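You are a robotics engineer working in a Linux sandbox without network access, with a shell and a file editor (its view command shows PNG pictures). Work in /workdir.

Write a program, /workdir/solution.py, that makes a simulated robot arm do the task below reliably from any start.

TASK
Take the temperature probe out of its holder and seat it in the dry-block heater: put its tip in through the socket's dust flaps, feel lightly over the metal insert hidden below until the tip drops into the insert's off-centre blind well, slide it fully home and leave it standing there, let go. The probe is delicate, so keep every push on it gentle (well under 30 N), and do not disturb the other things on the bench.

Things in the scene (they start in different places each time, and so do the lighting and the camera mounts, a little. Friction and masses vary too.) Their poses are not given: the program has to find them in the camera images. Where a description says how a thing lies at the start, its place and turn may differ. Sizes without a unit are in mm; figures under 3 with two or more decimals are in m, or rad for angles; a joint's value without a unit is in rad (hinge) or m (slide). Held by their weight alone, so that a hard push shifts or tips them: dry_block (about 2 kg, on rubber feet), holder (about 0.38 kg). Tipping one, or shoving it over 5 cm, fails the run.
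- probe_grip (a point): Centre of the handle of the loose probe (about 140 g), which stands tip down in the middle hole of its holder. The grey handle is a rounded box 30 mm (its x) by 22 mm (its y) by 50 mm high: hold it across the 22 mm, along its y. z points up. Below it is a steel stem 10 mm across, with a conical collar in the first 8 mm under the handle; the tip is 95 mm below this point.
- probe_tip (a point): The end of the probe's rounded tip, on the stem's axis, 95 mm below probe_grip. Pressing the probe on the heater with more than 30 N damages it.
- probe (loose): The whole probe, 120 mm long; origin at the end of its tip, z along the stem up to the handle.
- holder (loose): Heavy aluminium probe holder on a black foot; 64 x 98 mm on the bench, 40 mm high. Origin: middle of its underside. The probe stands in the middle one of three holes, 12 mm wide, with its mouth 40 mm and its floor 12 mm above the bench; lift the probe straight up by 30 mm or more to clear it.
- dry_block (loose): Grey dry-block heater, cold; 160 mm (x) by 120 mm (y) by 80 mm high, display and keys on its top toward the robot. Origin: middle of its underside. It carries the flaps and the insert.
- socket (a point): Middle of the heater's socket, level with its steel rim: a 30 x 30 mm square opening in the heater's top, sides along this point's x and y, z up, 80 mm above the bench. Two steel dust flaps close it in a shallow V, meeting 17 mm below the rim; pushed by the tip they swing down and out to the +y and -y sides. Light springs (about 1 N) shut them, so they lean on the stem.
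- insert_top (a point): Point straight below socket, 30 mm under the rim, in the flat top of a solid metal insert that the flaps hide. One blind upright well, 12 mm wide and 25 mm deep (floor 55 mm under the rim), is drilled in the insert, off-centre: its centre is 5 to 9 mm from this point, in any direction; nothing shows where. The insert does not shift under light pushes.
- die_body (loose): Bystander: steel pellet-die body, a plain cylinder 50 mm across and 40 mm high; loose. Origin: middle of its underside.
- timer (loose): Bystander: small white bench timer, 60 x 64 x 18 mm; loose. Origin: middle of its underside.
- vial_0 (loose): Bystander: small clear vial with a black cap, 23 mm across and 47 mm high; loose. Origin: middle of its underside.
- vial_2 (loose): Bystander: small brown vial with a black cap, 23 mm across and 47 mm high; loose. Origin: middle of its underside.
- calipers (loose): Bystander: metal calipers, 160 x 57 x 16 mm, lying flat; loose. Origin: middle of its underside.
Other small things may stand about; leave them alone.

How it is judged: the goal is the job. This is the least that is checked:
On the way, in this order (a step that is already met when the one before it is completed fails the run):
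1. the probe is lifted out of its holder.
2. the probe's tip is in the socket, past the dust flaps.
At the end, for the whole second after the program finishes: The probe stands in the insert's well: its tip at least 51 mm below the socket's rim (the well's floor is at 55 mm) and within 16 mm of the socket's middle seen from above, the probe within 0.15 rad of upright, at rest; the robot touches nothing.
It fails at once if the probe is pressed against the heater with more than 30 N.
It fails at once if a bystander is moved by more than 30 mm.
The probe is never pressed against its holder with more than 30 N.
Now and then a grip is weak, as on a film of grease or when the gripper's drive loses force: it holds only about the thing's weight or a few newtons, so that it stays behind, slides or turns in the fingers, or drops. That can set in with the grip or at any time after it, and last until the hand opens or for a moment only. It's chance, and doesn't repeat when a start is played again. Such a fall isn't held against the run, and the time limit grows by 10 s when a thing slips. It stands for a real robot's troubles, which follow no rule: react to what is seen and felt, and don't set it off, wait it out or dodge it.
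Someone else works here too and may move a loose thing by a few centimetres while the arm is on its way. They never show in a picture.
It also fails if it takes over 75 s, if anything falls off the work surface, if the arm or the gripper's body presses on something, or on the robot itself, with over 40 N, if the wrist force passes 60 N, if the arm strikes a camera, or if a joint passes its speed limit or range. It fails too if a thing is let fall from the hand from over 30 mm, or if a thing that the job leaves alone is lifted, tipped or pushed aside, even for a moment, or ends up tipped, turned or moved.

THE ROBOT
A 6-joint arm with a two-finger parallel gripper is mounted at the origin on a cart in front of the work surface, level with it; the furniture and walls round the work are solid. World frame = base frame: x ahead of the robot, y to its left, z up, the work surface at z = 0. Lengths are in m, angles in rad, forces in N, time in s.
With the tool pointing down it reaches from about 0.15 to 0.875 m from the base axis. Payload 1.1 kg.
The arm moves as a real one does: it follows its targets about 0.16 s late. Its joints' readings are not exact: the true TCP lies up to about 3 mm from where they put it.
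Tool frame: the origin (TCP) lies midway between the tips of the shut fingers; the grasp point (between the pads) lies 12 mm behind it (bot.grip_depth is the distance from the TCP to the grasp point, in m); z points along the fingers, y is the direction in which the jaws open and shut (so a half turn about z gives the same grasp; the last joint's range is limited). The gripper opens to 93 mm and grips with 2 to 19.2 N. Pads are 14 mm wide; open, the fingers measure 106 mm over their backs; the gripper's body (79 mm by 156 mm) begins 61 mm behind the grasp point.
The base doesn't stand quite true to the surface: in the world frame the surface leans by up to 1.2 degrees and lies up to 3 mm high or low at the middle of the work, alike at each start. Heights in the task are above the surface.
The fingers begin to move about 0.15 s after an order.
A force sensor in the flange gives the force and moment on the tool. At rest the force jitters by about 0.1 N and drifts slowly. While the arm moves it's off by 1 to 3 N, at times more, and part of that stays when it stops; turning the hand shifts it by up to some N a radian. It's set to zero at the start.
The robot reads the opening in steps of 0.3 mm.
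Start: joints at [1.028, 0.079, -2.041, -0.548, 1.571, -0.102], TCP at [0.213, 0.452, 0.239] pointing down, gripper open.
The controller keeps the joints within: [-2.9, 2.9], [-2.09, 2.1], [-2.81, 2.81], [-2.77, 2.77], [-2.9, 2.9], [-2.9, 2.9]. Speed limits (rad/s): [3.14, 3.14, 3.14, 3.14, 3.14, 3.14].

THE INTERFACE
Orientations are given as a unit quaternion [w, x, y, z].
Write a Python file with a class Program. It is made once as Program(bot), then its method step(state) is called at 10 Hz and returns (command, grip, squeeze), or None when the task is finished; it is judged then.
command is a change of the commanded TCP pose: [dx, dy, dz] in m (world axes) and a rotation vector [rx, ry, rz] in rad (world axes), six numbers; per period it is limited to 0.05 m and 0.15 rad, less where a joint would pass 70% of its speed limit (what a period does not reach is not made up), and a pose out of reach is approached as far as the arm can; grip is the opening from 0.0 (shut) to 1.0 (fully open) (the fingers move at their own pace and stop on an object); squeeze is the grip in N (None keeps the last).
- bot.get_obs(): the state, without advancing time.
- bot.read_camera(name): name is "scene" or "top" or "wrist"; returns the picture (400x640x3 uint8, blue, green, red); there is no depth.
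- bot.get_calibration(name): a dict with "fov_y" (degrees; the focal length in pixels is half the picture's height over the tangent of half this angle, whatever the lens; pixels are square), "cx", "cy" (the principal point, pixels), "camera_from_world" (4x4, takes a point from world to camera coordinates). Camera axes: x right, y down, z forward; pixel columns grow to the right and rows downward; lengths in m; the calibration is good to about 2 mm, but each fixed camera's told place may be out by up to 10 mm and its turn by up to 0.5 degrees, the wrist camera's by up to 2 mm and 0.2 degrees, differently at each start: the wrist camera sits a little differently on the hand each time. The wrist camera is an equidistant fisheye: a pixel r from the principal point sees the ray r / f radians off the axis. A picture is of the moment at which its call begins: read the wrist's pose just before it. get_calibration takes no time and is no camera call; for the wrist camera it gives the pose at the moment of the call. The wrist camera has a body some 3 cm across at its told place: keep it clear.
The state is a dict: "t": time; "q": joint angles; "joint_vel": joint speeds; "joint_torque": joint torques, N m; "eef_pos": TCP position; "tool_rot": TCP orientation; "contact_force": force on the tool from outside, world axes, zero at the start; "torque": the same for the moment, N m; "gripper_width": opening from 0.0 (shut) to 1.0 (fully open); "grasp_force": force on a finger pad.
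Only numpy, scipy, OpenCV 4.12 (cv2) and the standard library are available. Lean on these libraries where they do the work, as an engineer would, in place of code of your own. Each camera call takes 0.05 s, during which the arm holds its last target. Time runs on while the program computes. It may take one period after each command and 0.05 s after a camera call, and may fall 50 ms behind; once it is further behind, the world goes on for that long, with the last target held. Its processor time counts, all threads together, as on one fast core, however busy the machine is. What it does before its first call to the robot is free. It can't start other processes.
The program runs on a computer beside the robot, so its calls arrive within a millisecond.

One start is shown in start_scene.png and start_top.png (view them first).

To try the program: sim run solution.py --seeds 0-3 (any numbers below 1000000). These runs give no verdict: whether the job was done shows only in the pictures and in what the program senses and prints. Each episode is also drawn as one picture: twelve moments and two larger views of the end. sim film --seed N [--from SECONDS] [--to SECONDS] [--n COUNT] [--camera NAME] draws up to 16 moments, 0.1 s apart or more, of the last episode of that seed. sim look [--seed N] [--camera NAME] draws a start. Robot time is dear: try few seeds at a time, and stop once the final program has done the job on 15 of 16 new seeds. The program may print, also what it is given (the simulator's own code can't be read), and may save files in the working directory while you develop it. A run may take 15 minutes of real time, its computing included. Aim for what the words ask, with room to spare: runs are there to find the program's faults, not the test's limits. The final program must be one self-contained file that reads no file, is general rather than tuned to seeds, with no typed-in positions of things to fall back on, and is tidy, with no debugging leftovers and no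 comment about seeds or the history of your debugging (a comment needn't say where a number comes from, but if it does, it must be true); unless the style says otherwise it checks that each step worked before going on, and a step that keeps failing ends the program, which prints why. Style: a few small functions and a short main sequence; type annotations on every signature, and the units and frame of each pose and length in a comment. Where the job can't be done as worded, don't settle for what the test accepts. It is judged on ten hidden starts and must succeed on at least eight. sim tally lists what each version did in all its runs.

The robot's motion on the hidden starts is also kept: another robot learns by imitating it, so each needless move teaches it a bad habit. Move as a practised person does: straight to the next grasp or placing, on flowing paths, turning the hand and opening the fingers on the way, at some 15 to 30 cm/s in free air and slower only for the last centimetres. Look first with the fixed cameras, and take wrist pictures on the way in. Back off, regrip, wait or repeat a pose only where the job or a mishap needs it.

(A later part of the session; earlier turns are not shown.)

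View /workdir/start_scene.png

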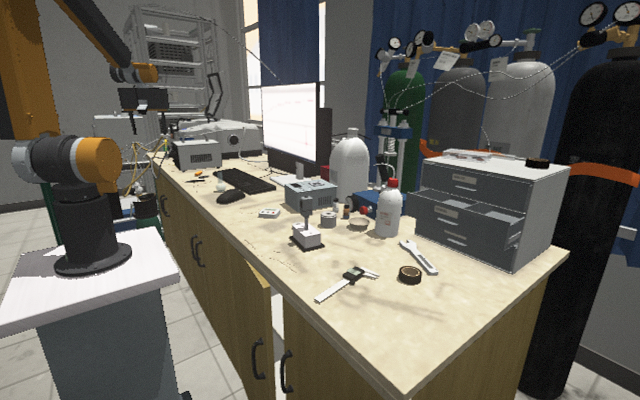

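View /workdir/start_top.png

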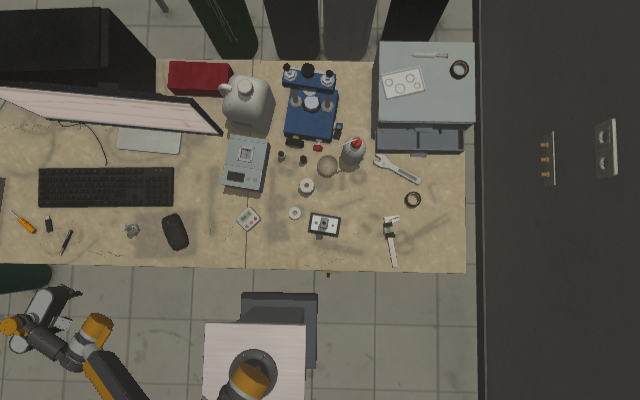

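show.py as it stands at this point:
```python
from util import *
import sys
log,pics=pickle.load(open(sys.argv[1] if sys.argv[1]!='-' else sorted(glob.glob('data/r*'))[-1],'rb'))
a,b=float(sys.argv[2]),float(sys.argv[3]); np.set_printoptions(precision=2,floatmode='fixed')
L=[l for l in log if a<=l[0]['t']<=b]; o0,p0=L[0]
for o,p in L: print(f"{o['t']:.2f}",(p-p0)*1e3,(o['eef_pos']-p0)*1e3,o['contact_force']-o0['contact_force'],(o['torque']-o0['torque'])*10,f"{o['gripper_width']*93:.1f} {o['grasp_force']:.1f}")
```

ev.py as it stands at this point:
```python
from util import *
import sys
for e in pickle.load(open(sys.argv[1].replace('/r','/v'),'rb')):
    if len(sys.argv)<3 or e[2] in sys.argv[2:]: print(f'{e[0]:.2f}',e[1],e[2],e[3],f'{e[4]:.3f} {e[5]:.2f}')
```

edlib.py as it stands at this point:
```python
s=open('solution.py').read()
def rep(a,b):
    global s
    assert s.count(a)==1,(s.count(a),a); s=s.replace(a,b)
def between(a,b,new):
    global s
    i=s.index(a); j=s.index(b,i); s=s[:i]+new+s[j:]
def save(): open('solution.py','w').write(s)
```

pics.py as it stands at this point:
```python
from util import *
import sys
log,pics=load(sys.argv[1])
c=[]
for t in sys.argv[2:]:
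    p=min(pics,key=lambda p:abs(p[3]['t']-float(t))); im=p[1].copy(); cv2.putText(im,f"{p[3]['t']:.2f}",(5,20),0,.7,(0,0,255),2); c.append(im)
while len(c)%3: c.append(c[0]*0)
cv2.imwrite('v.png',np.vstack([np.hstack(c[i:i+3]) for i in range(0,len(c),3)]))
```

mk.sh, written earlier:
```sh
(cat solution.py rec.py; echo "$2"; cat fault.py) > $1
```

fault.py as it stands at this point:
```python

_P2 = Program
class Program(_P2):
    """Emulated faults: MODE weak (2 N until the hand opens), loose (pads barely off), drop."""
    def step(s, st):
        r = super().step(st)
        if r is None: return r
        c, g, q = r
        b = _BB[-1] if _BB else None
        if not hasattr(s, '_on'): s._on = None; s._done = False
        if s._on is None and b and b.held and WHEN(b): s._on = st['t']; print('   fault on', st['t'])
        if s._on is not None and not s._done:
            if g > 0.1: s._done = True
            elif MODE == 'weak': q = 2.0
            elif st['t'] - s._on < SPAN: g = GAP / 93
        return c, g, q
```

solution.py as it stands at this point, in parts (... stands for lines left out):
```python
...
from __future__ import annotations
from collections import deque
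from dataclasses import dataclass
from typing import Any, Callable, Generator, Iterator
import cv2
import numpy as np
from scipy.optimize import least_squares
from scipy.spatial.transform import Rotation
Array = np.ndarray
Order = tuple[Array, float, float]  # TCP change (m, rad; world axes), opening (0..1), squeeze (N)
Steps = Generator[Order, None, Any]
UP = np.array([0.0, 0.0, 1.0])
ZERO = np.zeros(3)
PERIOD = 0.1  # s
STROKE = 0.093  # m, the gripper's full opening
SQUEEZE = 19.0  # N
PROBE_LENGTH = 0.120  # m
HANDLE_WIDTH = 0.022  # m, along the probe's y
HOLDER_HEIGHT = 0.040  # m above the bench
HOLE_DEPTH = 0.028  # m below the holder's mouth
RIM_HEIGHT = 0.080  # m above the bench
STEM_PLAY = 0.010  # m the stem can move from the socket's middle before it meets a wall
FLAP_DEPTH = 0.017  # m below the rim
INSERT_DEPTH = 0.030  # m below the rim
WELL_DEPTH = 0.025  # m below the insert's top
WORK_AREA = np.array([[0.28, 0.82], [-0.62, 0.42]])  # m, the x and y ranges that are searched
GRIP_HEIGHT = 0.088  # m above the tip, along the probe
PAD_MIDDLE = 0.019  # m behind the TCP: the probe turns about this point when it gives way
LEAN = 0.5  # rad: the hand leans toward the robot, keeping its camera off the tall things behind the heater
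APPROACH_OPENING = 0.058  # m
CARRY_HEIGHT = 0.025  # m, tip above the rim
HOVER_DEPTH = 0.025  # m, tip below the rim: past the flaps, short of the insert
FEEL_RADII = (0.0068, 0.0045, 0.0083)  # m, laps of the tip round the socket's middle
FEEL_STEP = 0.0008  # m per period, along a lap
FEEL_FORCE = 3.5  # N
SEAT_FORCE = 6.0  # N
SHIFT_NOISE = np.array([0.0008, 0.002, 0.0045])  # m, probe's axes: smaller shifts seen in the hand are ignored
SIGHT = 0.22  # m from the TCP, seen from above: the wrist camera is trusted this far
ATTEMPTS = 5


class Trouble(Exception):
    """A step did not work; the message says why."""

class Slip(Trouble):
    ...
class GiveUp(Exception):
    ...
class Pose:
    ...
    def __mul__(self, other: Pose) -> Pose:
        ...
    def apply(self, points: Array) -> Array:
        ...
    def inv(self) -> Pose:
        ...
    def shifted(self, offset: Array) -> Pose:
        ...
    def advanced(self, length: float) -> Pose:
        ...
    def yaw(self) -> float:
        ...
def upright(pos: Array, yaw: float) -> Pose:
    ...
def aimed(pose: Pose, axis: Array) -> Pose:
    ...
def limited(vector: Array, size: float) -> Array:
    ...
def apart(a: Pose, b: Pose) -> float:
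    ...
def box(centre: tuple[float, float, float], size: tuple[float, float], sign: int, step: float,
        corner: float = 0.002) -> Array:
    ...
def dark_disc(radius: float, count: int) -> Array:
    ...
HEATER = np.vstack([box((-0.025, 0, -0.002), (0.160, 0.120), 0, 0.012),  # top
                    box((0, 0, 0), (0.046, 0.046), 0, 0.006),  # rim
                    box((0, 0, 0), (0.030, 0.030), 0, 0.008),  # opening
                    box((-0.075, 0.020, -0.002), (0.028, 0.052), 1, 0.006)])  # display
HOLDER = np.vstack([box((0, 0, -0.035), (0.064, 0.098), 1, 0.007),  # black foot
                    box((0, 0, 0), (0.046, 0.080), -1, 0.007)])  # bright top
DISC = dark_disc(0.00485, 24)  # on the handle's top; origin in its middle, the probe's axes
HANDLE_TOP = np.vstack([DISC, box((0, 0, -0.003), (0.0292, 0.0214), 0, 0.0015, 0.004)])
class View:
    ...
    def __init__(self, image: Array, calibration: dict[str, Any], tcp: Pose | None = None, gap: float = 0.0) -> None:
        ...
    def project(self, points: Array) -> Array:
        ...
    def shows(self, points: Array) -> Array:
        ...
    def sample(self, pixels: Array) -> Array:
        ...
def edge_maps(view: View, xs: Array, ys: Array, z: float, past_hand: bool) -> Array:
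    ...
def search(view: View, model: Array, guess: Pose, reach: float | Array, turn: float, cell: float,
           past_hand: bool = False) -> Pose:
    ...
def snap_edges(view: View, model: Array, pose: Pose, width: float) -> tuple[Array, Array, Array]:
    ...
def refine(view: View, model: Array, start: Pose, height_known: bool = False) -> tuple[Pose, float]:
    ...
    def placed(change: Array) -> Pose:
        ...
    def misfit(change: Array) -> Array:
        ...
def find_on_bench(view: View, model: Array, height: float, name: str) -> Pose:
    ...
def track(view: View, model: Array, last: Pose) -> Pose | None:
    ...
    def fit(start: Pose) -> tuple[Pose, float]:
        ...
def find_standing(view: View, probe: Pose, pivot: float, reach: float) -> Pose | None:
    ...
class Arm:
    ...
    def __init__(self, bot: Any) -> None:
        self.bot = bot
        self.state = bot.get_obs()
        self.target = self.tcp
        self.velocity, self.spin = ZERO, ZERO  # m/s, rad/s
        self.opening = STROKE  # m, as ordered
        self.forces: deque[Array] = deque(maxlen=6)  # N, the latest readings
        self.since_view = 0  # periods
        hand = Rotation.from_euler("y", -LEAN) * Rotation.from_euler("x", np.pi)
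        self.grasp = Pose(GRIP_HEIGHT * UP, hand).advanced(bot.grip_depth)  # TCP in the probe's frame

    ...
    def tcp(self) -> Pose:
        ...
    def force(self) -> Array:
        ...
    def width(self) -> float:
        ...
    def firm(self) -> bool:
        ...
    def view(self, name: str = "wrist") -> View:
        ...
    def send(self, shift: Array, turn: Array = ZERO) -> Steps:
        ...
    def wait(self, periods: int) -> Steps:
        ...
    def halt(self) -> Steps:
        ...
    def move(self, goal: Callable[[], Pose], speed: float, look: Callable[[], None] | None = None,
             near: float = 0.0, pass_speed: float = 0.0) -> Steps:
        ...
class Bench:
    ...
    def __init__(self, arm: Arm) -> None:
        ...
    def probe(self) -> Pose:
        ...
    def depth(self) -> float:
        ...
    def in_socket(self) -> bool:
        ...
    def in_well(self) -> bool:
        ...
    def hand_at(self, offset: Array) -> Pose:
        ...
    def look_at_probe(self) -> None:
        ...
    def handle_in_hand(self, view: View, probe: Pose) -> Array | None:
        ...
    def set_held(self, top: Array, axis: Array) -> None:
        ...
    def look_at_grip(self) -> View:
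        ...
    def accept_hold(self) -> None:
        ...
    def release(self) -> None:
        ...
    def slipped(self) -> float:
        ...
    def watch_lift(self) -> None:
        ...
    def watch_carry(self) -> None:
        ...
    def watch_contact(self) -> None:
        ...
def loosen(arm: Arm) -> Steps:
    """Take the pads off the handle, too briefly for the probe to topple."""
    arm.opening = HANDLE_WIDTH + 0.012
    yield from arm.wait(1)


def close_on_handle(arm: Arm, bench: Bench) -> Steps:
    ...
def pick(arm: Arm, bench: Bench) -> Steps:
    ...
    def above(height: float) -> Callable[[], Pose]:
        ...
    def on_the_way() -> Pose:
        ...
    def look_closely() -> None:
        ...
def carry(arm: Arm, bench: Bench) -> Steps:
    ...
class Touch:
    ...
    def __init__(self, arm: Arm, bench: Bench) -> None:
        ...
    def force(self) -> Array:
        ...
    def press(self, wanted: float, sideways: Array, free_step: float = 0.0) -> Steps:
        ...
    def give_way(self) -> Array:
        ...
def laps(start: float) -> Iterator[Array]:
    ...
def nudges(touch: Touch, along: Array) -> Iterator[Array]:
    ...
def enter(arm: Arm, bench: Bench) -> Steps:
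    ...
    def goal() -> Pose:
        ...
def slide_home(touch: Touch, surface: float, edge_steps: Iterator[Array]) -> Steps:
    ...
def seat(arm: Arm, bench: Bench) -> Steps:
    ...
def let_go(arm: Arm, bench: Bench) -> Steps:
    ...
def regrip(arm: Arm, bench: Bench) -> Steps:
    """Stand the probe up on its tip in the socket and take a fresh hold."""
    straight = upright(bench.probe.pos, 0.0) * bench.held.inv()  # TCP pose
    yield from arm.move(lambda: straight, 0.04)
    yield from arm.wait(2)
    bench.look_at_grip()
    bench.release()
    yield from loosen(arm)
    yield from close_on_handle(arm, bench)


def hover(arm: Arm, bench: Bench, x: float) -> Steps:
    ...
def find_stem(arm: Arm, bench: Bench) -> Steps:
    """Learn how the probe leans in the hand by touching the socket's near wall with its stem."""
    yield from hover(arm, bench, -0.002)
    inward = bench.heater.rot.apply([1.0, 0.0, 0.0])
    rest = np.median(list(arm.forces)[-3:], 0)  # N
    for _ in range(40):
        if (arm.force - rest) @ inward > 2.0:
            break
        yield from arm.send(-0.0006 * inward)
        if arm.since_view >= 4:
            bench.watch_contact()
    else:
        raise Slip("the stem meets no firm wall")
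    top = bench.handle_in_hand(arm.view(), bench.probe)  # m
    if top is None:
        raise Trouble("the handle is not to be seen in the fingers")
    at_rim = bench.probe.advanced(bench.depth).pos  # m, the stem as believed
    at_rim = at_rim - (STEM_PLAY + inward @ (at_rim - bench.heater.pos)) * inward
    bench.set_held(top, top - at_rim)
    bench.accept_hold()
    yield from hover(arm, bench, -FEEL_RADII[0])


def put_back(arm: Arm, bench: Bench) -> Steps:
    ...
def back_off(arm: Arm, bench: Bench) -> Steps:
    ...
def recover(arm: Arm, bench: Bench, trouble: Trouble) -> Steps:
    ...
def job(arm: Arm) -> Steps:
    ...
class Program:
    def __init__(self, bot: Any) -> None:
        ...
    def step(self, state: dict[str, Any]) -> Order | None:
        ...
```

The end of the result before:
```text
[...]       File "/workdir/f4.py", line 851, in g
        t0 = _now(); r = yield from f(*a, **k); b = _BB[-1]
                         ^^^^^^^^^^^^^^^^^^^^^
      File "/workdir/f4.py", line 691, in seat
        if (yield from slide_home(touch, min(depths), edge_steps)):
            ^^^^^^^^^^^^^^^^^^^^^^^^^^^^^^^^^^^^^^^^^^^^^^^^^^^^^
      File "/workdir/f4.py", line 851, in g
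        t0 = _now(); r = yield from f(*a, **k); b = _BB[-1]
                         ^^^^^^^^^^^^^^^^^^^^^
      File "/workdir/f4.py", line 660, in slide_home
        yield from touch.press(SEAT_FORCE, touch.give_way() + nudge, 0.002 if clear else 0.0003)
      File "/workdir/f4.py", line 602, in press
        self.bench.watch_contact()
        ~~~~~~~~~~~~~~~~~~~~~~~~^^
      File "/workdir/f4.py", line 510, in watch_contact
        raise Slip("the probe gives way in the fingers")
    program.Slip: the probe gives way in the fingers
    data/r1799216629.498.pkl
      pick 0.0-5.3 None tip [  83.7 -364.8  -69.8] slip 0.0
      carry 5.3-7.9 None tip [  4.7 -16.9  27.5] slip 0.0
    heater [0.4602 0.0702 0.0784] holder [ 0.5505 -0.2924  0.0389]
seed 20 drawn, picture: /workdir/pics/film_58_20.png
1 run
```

```bash
cd /workdir; python3 show.py data/r1799216629.498.pkl 9 14.3; python3 ev.py data/r1799216629.498.pkl | awk '$1>8.9' | grep -v other
```

```text
9.04 [0.00 0.00 0.00] [-0.38  0.11  3.97] [0.00 0.00 0.00] [0.00 0.00 0.00] 21.9 19.0
9.14 [ 0.00  0.00 -0.60] [-0.27  0.12  1.33] [-0.28  0.08 -0.16] [0.11 0.10 0.11] 21.9 19.0
9.24 [ 0.00  0.00 -1.17] [-0.08  0.16  0.67] [-0.22  0.39 -0.11] [-0.03  0.18  0.07] 21.9 19.0
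9.39 [ 0.00  0.00 -1.63] [0.08 0.18 0.09] [-0.31  0.43  0.57] [-0.16  0.16  0.05] 21.9 19.0
9.49 [ 0.00  0.00 -2.20] [ 0.12  0.15 -0.31] [-0.08  0.23  0.40] [-0.10  0.05  0.14] 21.9 19.0
9.59 [ 0.00  0.00 -2.73] [ 0.11  0.16 -0.85] [-0.02  0.03  0.53] [-0.06  0.10  0.19] 21.9 19.0
9.69 [ 0.00  0.00 -3.30] [ 0.10  0.15 -1.43] [0.01 0.00 0.36] [-0.06  0.06  0.20] 21.9 19.0
9.84 [ 0.00  0.00 -3.73] [ 0.16  0.16 -2.09] [-0.60 -0.02  1.09] [-0.18 -0.06  0.13] 21.9 19.0
9.94 [ 0.00  0.00 -3.70] [ 0.33  0.17 -2.23] [-0.58  0.23  1.90] [-0.02 -0.63  0.12] 21.9 19.0
10.04 [-0.00  0.14 -3.58] [ 0.57  0.17 -2.38] [-0.49  0.13  3.09] [-0.15 -1.70  0.07] 21.9 19.0
10.14 [-0.08  0.94 -3.46] [ 0.66  0.17 -2.46] [-0.71 -0.02  3.87] [-0.21 -2.35  0.09] 21.9 19.0
10.29 [-0.24  1.72 -3.49] [ 0.63  0.25 -2.46] [-0.36 -0.41  3.57] [-0.58 -2.49 -0.18] 21.9 19.0
10.39 [-0.50  2.48 -3.34] [ 0.55  0.56 -2.51] [-0.09 -0.61  4.39] [-1.87 -3.29 -0.47] 21.9 19.0
10.49 [-0.84  3.20 -3.29] [ 0.38  1.23 -2.61] [-0.31 -1.12  4.40] [-2.32 -3.77 -0.69] 21.9 19.0
10.59 [-1.27  3.87 -3.19] [ 0.21  1.97 -2.70] [-0.25 -1.59  4.66] [-3.04 -3.88 -0.89] 21.9 19.0
10.74 [-1.77  4.50 -3.14] [-0.04  2.90 -2.84] [-0.23 -1.81  4.64] [-4.10 -3.91 -1.31] 21.9 19.0
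10.84 [-2.09  4.52 -3.19] [-0.46  3.42 -3.05] [-0.64 -1.84  4.71] [-4.60 -3.82 -1.54] 21.9 19.0
10.94 [-2.37  4.79 -3.39] [-1.32  4.43 -3.25] [-0.18 -0.51  3.89] [-2.15 -3.31 -0.63] 21.9 19.0
11.04 [-2.71  4.95 -3.59] [-1.94  4.76 -3.35] [-0.76 -1.15  3.31] [-2.55 -3.03 -0.85] 21.9 19.0
11.19 [-3.01  4.38 -3.71] [-2.40  4.98 -3.40] [-0.59 -1.30  3.35] [-2.45 -2.75 -0.82] 21.9 19.0
11.29 [-3.34  3.87 -4.24] [-2.67  5.10 -3.38] [-0.75 -0.97  2.71] [-1.99 -2.39 -0.65] 21.9 19.0
11.39 [-3.61  3.33 -4.79] [-3.00  5.08 -3.36] [-0.30 -1.12  2.23] [-1.84 -2.10 -0.51] 21.9 19.0
11.49 [-3.84  2.88 -5.46] [-3.35  5.08 -3.28] [ 0.00 -0.53  1.14] [-1.17 -1.47 -0.22] 21.9 19.0
11.64 [-4.19  2.52 -5.65] [-3.39  4.53 -3.47] [-0.84  0.57  3.13] [ 0.66 -2.08  0.33] 21.9 19.0
11.74 [-4.46  2.23 -5.51] [-3.25  4.01 -3.67] [-0.17  0.75  4.82] [ 1.28 -3.19  0.63] 21.9 19.0
11.84 [-4.78  2.03 -5.59] [-3.49  3.53 -4.18] [-0.63  1.35  4.62] [ 2.26 -3.58  0.89] 21.9 19.0
11.94 [-4.77  2.21 -5.68] [-3.95  3.04 -4.58] [-0.80  1.48  4.52] [ 2.60 -3.48  1.06] 21.9 19.0
12.09 [-4.78  2.35 -5.68] [-4.47  2.58 -4.89] [-0.98  1.29  4.89] [ 3.10 -3.53  1.21] 21.9 19.0
12.19 [-4.78  2.51 -5.81] [-4.60  2.56 -5.07] [-0.88  1.34  4.42] [ 3.14 -3.21  1.31] 21.9 19.0
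12.29 [-4.77  2.62 -5.80] [-4.62  2.54 -5.17] [-0.82  1.13  4.92] [ 3.09 -3.21  1.20] 21.9 19.0
12.39 [-4.80  2.76 -5.92] [-4.64  2.45 -5.31] [-1.08  1.28  4.54] [ 3.15 -3.20  1.24] 21.9 19.0
12.54 [-4.87  2.90 -5.95] [-4.66  2.37 -5.41] [-1.40  1.21  4.71] [ 3.47 -3.27  1.32] 21.9 19.0
12.64 [-4.92  3.09 -6.07] [-4.66  2.34 -5.47] [-1.22  1.54  4.38] [ 3.35 -3.21  1.26] 21.9 19.0
12.74 [-4.95  3.17 -6.10] [-4.71  2.51 -5.51] [-1.18  0.95  4.65] [ 2.74 -3.35  1.07] 21.9 19.0
12.84 [-4.94  3.23 -6.17] [-4.77  2.71 -5.61] [-0.84  0.89  4.64] [ 1.82 -3.25  0.68] 21.9 19.0
12.99 [-4.94  3.23 -6.23] [-4.80  2.92 -5.66] [-0.97  0.37  4.65] [ 0.82 -3.38  0.42] 21.9 19.0
13.09 [-4.94  3.23 -6.30] [-4.84  3.01 -5.73] [-1.29  0.20  4.59] [ 0.32 -3.27  0.14] 21.9 19.0
13.19 [-4.97  3.22 -6.40] [-4.86  3.08 -5.80] [-1.40 -0.03  4.38] [ 0.02 -3.20 -0.10] 21.9 19.0
13.29 [-4.98  3.22 -6.49] [-4.87  3.11 -5.88] [-1.18 -0.12  4.31] [-0.18 -3.06 -0.11] 21.9 19.0
13.44 [-4.98  3.22 -6.55] [-4.88  3.13 -5.98] [-1.10  0.19  4.45] [-0.33 -3.02 -0.16] 21.9 19.0
13.54 [-4.98  3.22 -6.60] [-4.88  3.18 -6.05] [-1.07 -0.05  4.55] [-0.60 -3.25 -0.25] 21.9 19.0
13.64 [-5.02  3.19 -6.67] [-4.86  3.22 -6.09] [-1.42 -0.25  4.57] [-0.86 -3.18 -0.39] 21.9 19.0
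13.74 [-5.05  3.16 -6.72] [-4.87  3.23 -6.14] [-1.32 -0.19  4.62] [-0.97 -3.23 -0.36] 21.9 19.0
13.89 [-5.05  3.16 -6.82] [-4.89  3.25 -6.22] [-1.03  0.04  4.43] [-1.18 -3.16 -0.46] 21.9 19.0
13.99 [-5.06  3.15 -6.88] [-4.86  3.28 -6.22] [-1.13 -0.26  4.49] [-1.33 -3.09 -0.56] 21.9 19.0
14.09 [-5.10  3.11 -6.94] [-4.88  3.30 -6.30] [-1.42 -0.21  4.60] [-1.33 -3.21 -0.56] 21.9 19.0
14.19 [-5.10  3.11 -6.94] [-4.86  3.31 -6.35] [-1.19 -0.56  4.58] [-1.48 -3.22 -0.51] 21.9 19.0
9.24 refine HANDLE_TOP [0.467  0.0705 0.1738] -0.001 1.00
9.69 refine HANDLE_TOP [0.4672 0.0706 0.1719] -0.001 1.00
10.14 refine HANDLE_TOP [0.4677 0.0706 0.1707] 0.003 1.00
10.59 refine HANDLE_TOP [0.4673 0.0726 0.1707] 0.006 1.00
11.04 refine HANDLE_TOP [0.4651 0.0753 0.1709] -0.000 0.95
11.49 refine HANDLE_TOP [0.4635 0.0756 0.1712] 0.001 0.93
11.94 refine HANDLE_TOP [0.4631 0.0732 0.1703] -0.004 0.99
12.39 refine HANDLE_TOP [0.4626 0.0727 0.1706] -0.005 0.97
12.84 refine HANDLE_TOP [0.4626 0.0731 0.1707] -0.002 0.93
13.29 refine HANDLE_TOP [0.4626 0.0737 0.1708] -0.005 0.91
13.74 refine HANDLE_TOP [0.4627 0.0738 0.1706] -0.001 0.93
14.19 refine HANDLE_TOP [0.4629 0.0738 0.1708] -0.002 0.93
```

```bash
cd /workdir; python3 - <<'E'
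from edlib import *
rep("at_rim - (STEM_PLAY + inward","at_rim - (STEM_PLAY + WALL_GIVE + inward")
rep("SIGHT = 0.22","WALL_GIVE = 0.0015  # m by which the arm's readings run past a wall before it is felt\nSIGHT = 0.22")
rep('''    """Take the pads off the handle, too briefly for the probe to topple."""
    arm.opening = HANDLE_WIDTH + 0.012
    yield from arm.wait(1)
''','''    """Take the pads off the handle, too briefly for the probe to topple; a little longer if once was not enough."""
    arm.opening = HANDLE_WIDTH + 0.012
    yield from arm.wait(2 if arm.has_loosened else 1)
    arm.has_loosened = True
''')
rep("        self.since_view = 0  # periods\n","        self.since_view = 0  # periods\n        self.has_loosened = False\n")
save()
s=open('fault.py').read().replace("if g > 0.1: s._done = True","if g > 0.1:\n                s._n = getattr(s, '_n', 0) + 1; s._done = s._n > globals().get('OUTLAST', 0)");open('fault.py','w').write(s)
E
sh mk.sh f1.py "MODE='weak'; WHEN=lambda b: b.in_socket()"; cat hide.py >> f1.py; sh mk.sh f2.py "OUTLAST=1; MODE='weak'; WHEN=lambda b: b.in_socket()"; cat hide.py >> f2.py;  sim run f1.py --seeds 30 | grep -v drawn; sim run f2.py --seeds 200-201 | grep -v drawn
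```

```text
seed 30: ran (32.66 s, 0.41 s of it while the program computed)
  peaks (forces smoothed over 0.04 s; joint_speed as a share of its limit): {'wrist_N': 5.39, 'joint_speed': 0.21}
  printed:
    data/r1799216689.091.pkl
      pick 0.0-5.3 None tip [ -85.8 -322.4  -73.2] slip 0.0
      carry 5.3-7.8 None tip [ -3.7 -18.4  27.7] slip 0.0
       fault on 8.9583
      slide_home 10.6-14.9 False tip [  3.1   3.1 -31.6] slip 0.0
    At 15.4 s: the probe gives way in the fingers.
      regrip 15.8-16.7 None tip [  2.9   6.8 -27.9] slip 0.0
      find_stem 16.7-21.3 None tip [ -6.7   0.1 -24.4] slip 0.0
      slide_home 27.7-30.3 True tip [ -5.9   5.4 -54.4] slip 0.0
      seat 21.3-30.3 None tip [ -5.9   5.4 -54.4] slip 0.0
    The probe is seated: its tip is 54 mm below the rim and it leans 0.00 rad.
    heater [0.5583 0.0321 0.0761] holder [ 0.496  -0.2997  0.0356]
1 run
seed 200: ran (21.83 s, 0.33 s of it while the program computed)
  peaks (forces smoothed over 0.04 s; joint_speed as a share of its limit): {'wrist_N': 5.82, 'joint_speed': 0.34}
  printed:
    data/r1799216779.839.pkl
      pick 0.0-5.1 None tip [  52.  -450.4  -73.7] slip 0.0
      carry 5.1-8.2 None tip [  1.6 -15.9  26.2] slip 0.0
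       fault on 9.3333
    At 12.1 s: the probe gives way in the fingers.
      regrip 12.6-13.5 None tip [  2.4   6.2 -29.7] slip 0.0
    At 17.3 s: the probe gives way in the fingers.
      regrip 17.8-19.2 None tip [ -6.9   2.3 -52.5] slip 0.0
      slide_home 19.2-19.5 True tip [ -6.6   2.4 -52.8] slip 0.0
      seat 19.2-19.5 None tip [ -6.6   2.4 -52.8] slip 0.0
    The probe is seated: its tip is 53 mm below the rim and it leans 0.07 rad.
    heater [0.5863 0.1428 0.077 ] holder [ 0.5347 -0.3173  0.036 ]
seed 201: ran (22.54 s, 0.29 s of it while the program computed)
  peaks (forces smoothed over 0.04 s; joint_speed as a share of its limit): {'wrist_N': 6.78, 'joint_speed': 0.22}
  printed:
    data/r1799216779.842.pkl
      pick 0.0-5.4 None tip [  -5.9 -413.   -75.6] slip 0.0
      carry 5.4-8.4 None tip [  1.5 -10.6  27.9] slip 0.0
       fault on 9.4417
    At 12.9 s: the probe gives way in the fingers.
      regrip 13.3-14.2 None tip [  3.3   8.2 -29.8] slip 0.0
    At 18.2 s: the probe gives way in the fingers.
      regrip 18.6-19.7 None tip [ -8.7  -2.  -60.5] slip 0.0
      slide_home 19.7-20.2 True tip [ -7.9  -2.  -60.7] slip 0.0
      seat 19.7-20.2 None tip [ -7.9  -2.  -60.7] slip 0.0
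    The probe is seated: its tip is 61 mm below the rim and it leans 0.06 rad.
    heater [0.5111 0.029  0.0769] holder [ 0.5368 -0.3844  0.0357]
2 run
```

```bash
cd /workdir; f=$(ls -t pics/film_*_201.png | head -1); python3 pics.py data/r1799216779.842.pkl 12.9 14.2 18.2 19.1 19.7 22.5; python3 ev.py data/r1799216779.842.pkl HANDLE_TOP | tail -8; awk 'length>120' solution.py; sim run solution.py --seeds 300-307 | grep -v -e printed
```

View /workdir/v.png

```text
19.09 refine HANDLE_TOP [0.5003 0.0263 0.1712] -0.006 0.85
19.74 refine HANDLE_TOP [0.5015 0.0266 0.1633] 0.009 0.46
19.74 refine HANDLE_TOP [0.5009 0.0301 0.1661] 0.043 0.42
19.74 refine HANDLE_TOP [0.4988 0.0265 0.1363] -0.054 0.95
20.19 refine HANDLE_TOP [0.499  0.0266 0.1361] -0.043 0.91
20.24 refine HANDLE_TOP [0.4993 0.0265 0.1353] -0.048 0.89
21.19 refine HANDLE_TOP [0.4965 0.0275 0.136 ] -0.077 0.73
21.19 refine HANDLE_TOP [0.4964 0.0278 0.1359] -0.143 0.80
seed 300: ran (17.69 s, 0.39 s of it while the program computed)
  peaks (forces smoothed over 0.04 s; joint_speed as a share of its limit): {'wrist_N': 5.53, 'joint_speed': 0.22}; upsets: ['dry_block was moved 15 mm at 2.1 s']
    The probe is seated: its tip is 58 mm below the rim and it leans 0.01 rad.
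seed 301: ran (25.74 s, 0.39 s of it while the program computed)
  peaks (forces smoothed over 0.04 s; joint_speed as a share of its limit): {'wrist_N': 7.01, 'joint_speed': 0.27}; upsets: ['dry_block was moved 23 mm at 1.7 s']
    At 11.2 s: the probe gives way in the fingers.
    The probe is seated: its tip is 56 mm below the rim and it leans 0.09 rad.
seed 302: ran (24.47 s, 0.33 s of it while the program computed)
  peaks (forces smoothed over 0.04 s; joint_speed as a share of its limit): {'wrist_N': 3.7, 'joint_speed': 0.32}; upsets: ['dry_block was moved 35 mm at 6.7 s']
    At 10.4 s: the probe gives way in the fingers.
    At 12.9 s: the probe gives way in the fingers.
    The probe is seated: its tip is 52 mm below the rim and it leans 0.00 rad.
seed 303: ran (21.37 s, 0.42 s of it while the program computed)
  peaks (forces smoothed over 0.04 s; joint_speed as a share of its limit): {'wrist_N': 6.08, 'joint_speed': 0.24}
    The probe is seated: its tip is 57 mm below the rim and it leans 0.06 rad.
seed 304: ran (19.64 s, 0.39 s of it while the program computed)
  peaks (forces smoothed over 0.04 s; joint_speed as a share of its limit): {'wrist_N': 5.99, 'joint_speed': 0.21}
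    The probe is seated: its tip is 57 mm below the rim and it leans 0.03 rad.
seed 305: ran (18.65 s, 0.4 s of it while the program computed)
  peaks (forces smoothed over 0.04 s; joint_speed as a share of its limit): {'wrist_N': 5.55, 'joint_speed': 0.29}; upsets: ['dry_block was moved 32 mm at 1.8 s']
    The probe is seated: its tip is 56 mm below the rim and it leans 0.01 rad.
seed 306: ran (18.89 s, 0.34 s of it while the program computed)
  peaks (forces smoothed over 0.04 s; joint_speed as a share of its limit): {'wrist_N': 7.07, 'joint_speed': 0.22}; upsets: ['dry_block was moved 31 mm at 1.5 s']
    The probe is seated: its tip is 55 mm below the rim and it leans 0.01 rad.
seed 307: ran (14.95 s, 0.35 s of it while the program computed)
  peaks (forces smoothed over 0.04 s; joint_speed as a share of its limit): {'wrist_N': 2.83, 'joint_speed': 0.26}
    The probe is seated: its tip is 53 mm below the rim and it leans 0.01 rad.
seed 300 drawn, picture: /workdir/pics/film_69_300.png
seed 301 drawn, picture: /workdir/pics/film_69_301.png
seed 302 drawn, picture: /workdir/pics/film_69_302.png
seed 303 drawn, picture: /workdir/pics/film_69_303.png
seed 304 drawn, picture: /workdir/pics/film_69_304.png
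seed 305 drawn, picture: /workdir/pics/film_69_305.png
seed 306 drawn, picture: /workdir/pics/film_69_306.png
seed 307 drawn, picture: /workdir/pics/film_69_307.png
8 run
```

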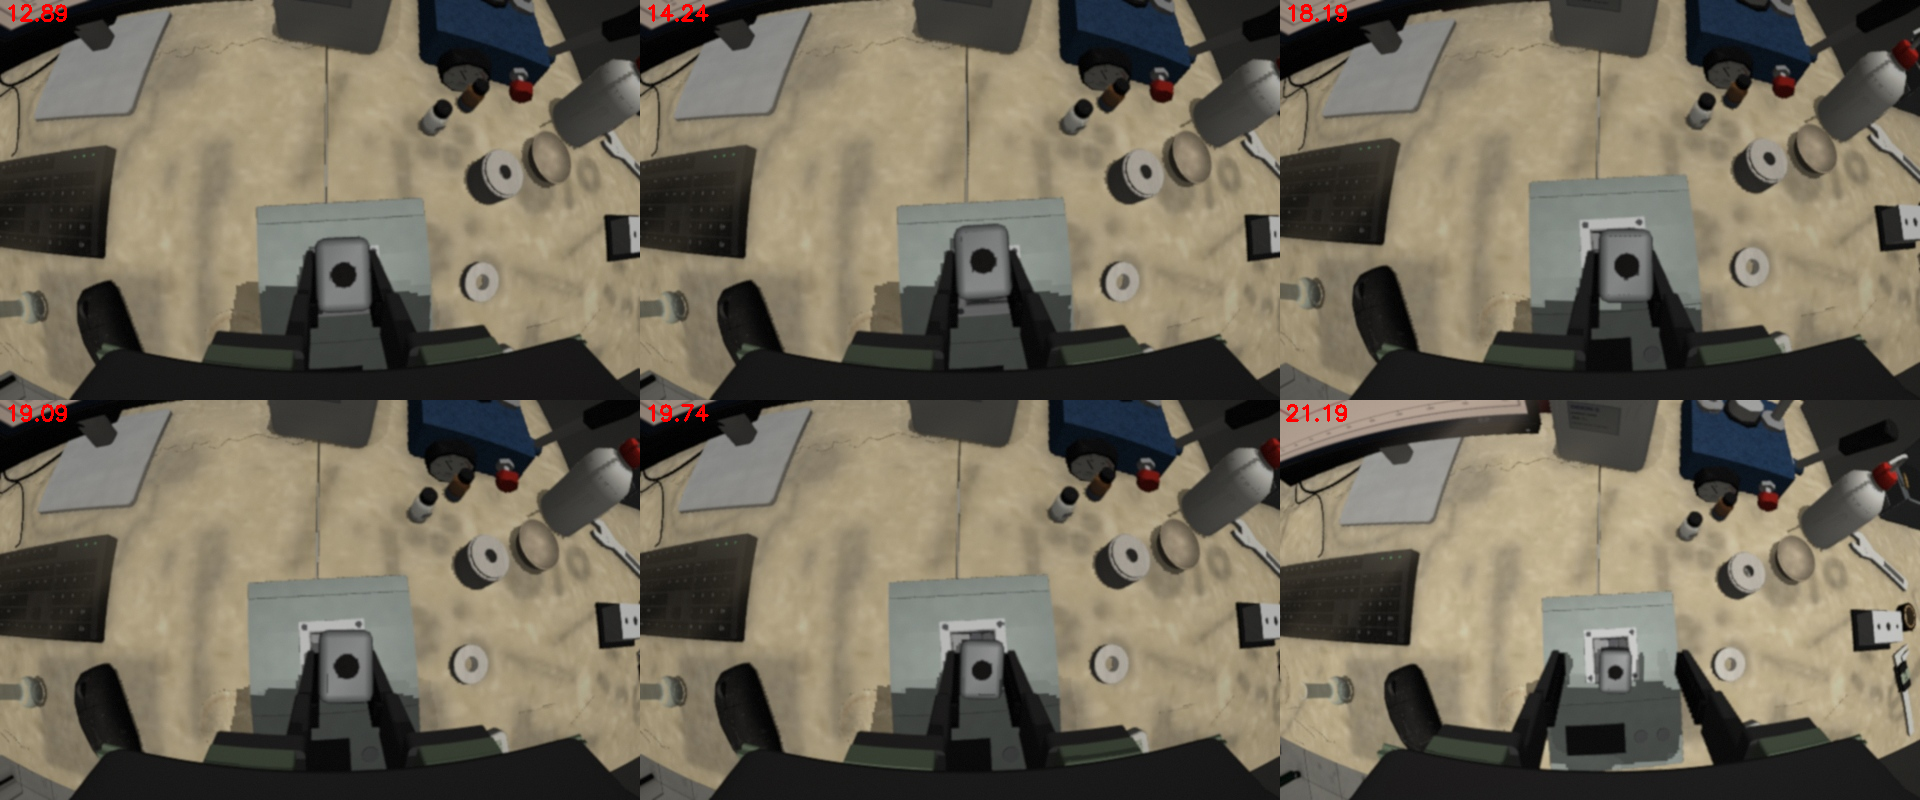

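```bash
cd /workdir; python3 - <<'E'
from edlib import *
rep('''    straight = upright(bench.probe.pos, 0.0) * bench.held.inv()  # TCP pose
''','''    tip = bench.probe.pos - max(0.0, INSERT_DEPTH - 0.001 - bench.depth) * UP  # m, lowered to the insert if above it
    straight = upright(tip, 0.0) * bench.held.inv()  # TCP pose
''')
save()
E
cat solution.py rec.py > dev.py; sim run dev.py --seeds 301-302 | grep -v drawn
```

```text
seed 301: ran (17.04 s, 0.39 s of it while the program computed)
  peaks (forces smoothed over 0.04 s; joint_speed as a share of its limit): {'wrist_N': 5.8, 'joint_speed': 0.19}; upsets: ['dry_block was moved 23 mm at 1.7 s']
  printed:
    data/r1799217002.011.pkl
      pick 0.0-5.0 None tip [  51.3 -285.1  -71. ] slip 0.0
      carry 5.0-7.5 None tip [ -0.6 -19.8  29.1] slip 0.0
      slide_home 12.4-14.7 True tip [ -6.1   0.6 -53.8] slip 0.0
      seat 8.5-14.7 None tip [ -6.1   0.6 -53.8] slip 0.0
    The probe is seated: its tip is 54 mm below the rim and it leans 0.01 rad.
    heater [0.4789 0.1101 0.0773] holder [ 0.593  -0.1747  0.0373]
seed 302: ran (18.07 s, 0.28 s of it while the program computed)
  peaks (forces smoothed over 0.04 s; joint_speed as a share of its limit): {'wrist_N': 6.33, 'joint_speed': 0.32}; upsets: ['dry_block was moved 35 mm at 6.7 s']
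  printed:
    data/r1799217002.005.pkl
      pick 0.0-5.0 None tip [-273.4 -260.   -75.2] slip 0.0
      carry 5.0-7.6 None tip [ -7.4 -15.8  27.1] slip 0.0
    At 11.2 s: the probe gives way in the fingers.
      regrip 11.7-12.6 None tip [  8.1   4.4 -25.8] slip 0.0
    At 13.8 s: the probe gives way in the fingers.
      regrip 14.3-15.3 None tip [ -1.2  -0.9 -58. ] slip 0.0
      slide_home 15.3-15.8 True tip [ -0.3  -0.9 -58.3] slip 0.0
      seat 15.3-15.8 None tip [ -0.3  -0.9 -58.3] slip 0.0
    The probe is seated: its tip is 58 mm below the rim and it leans 0.06 rad.
    heater [0.6299 0.0139 0.0769] holder [ 0.4136 -0.2778  0.0369]
2 run
```

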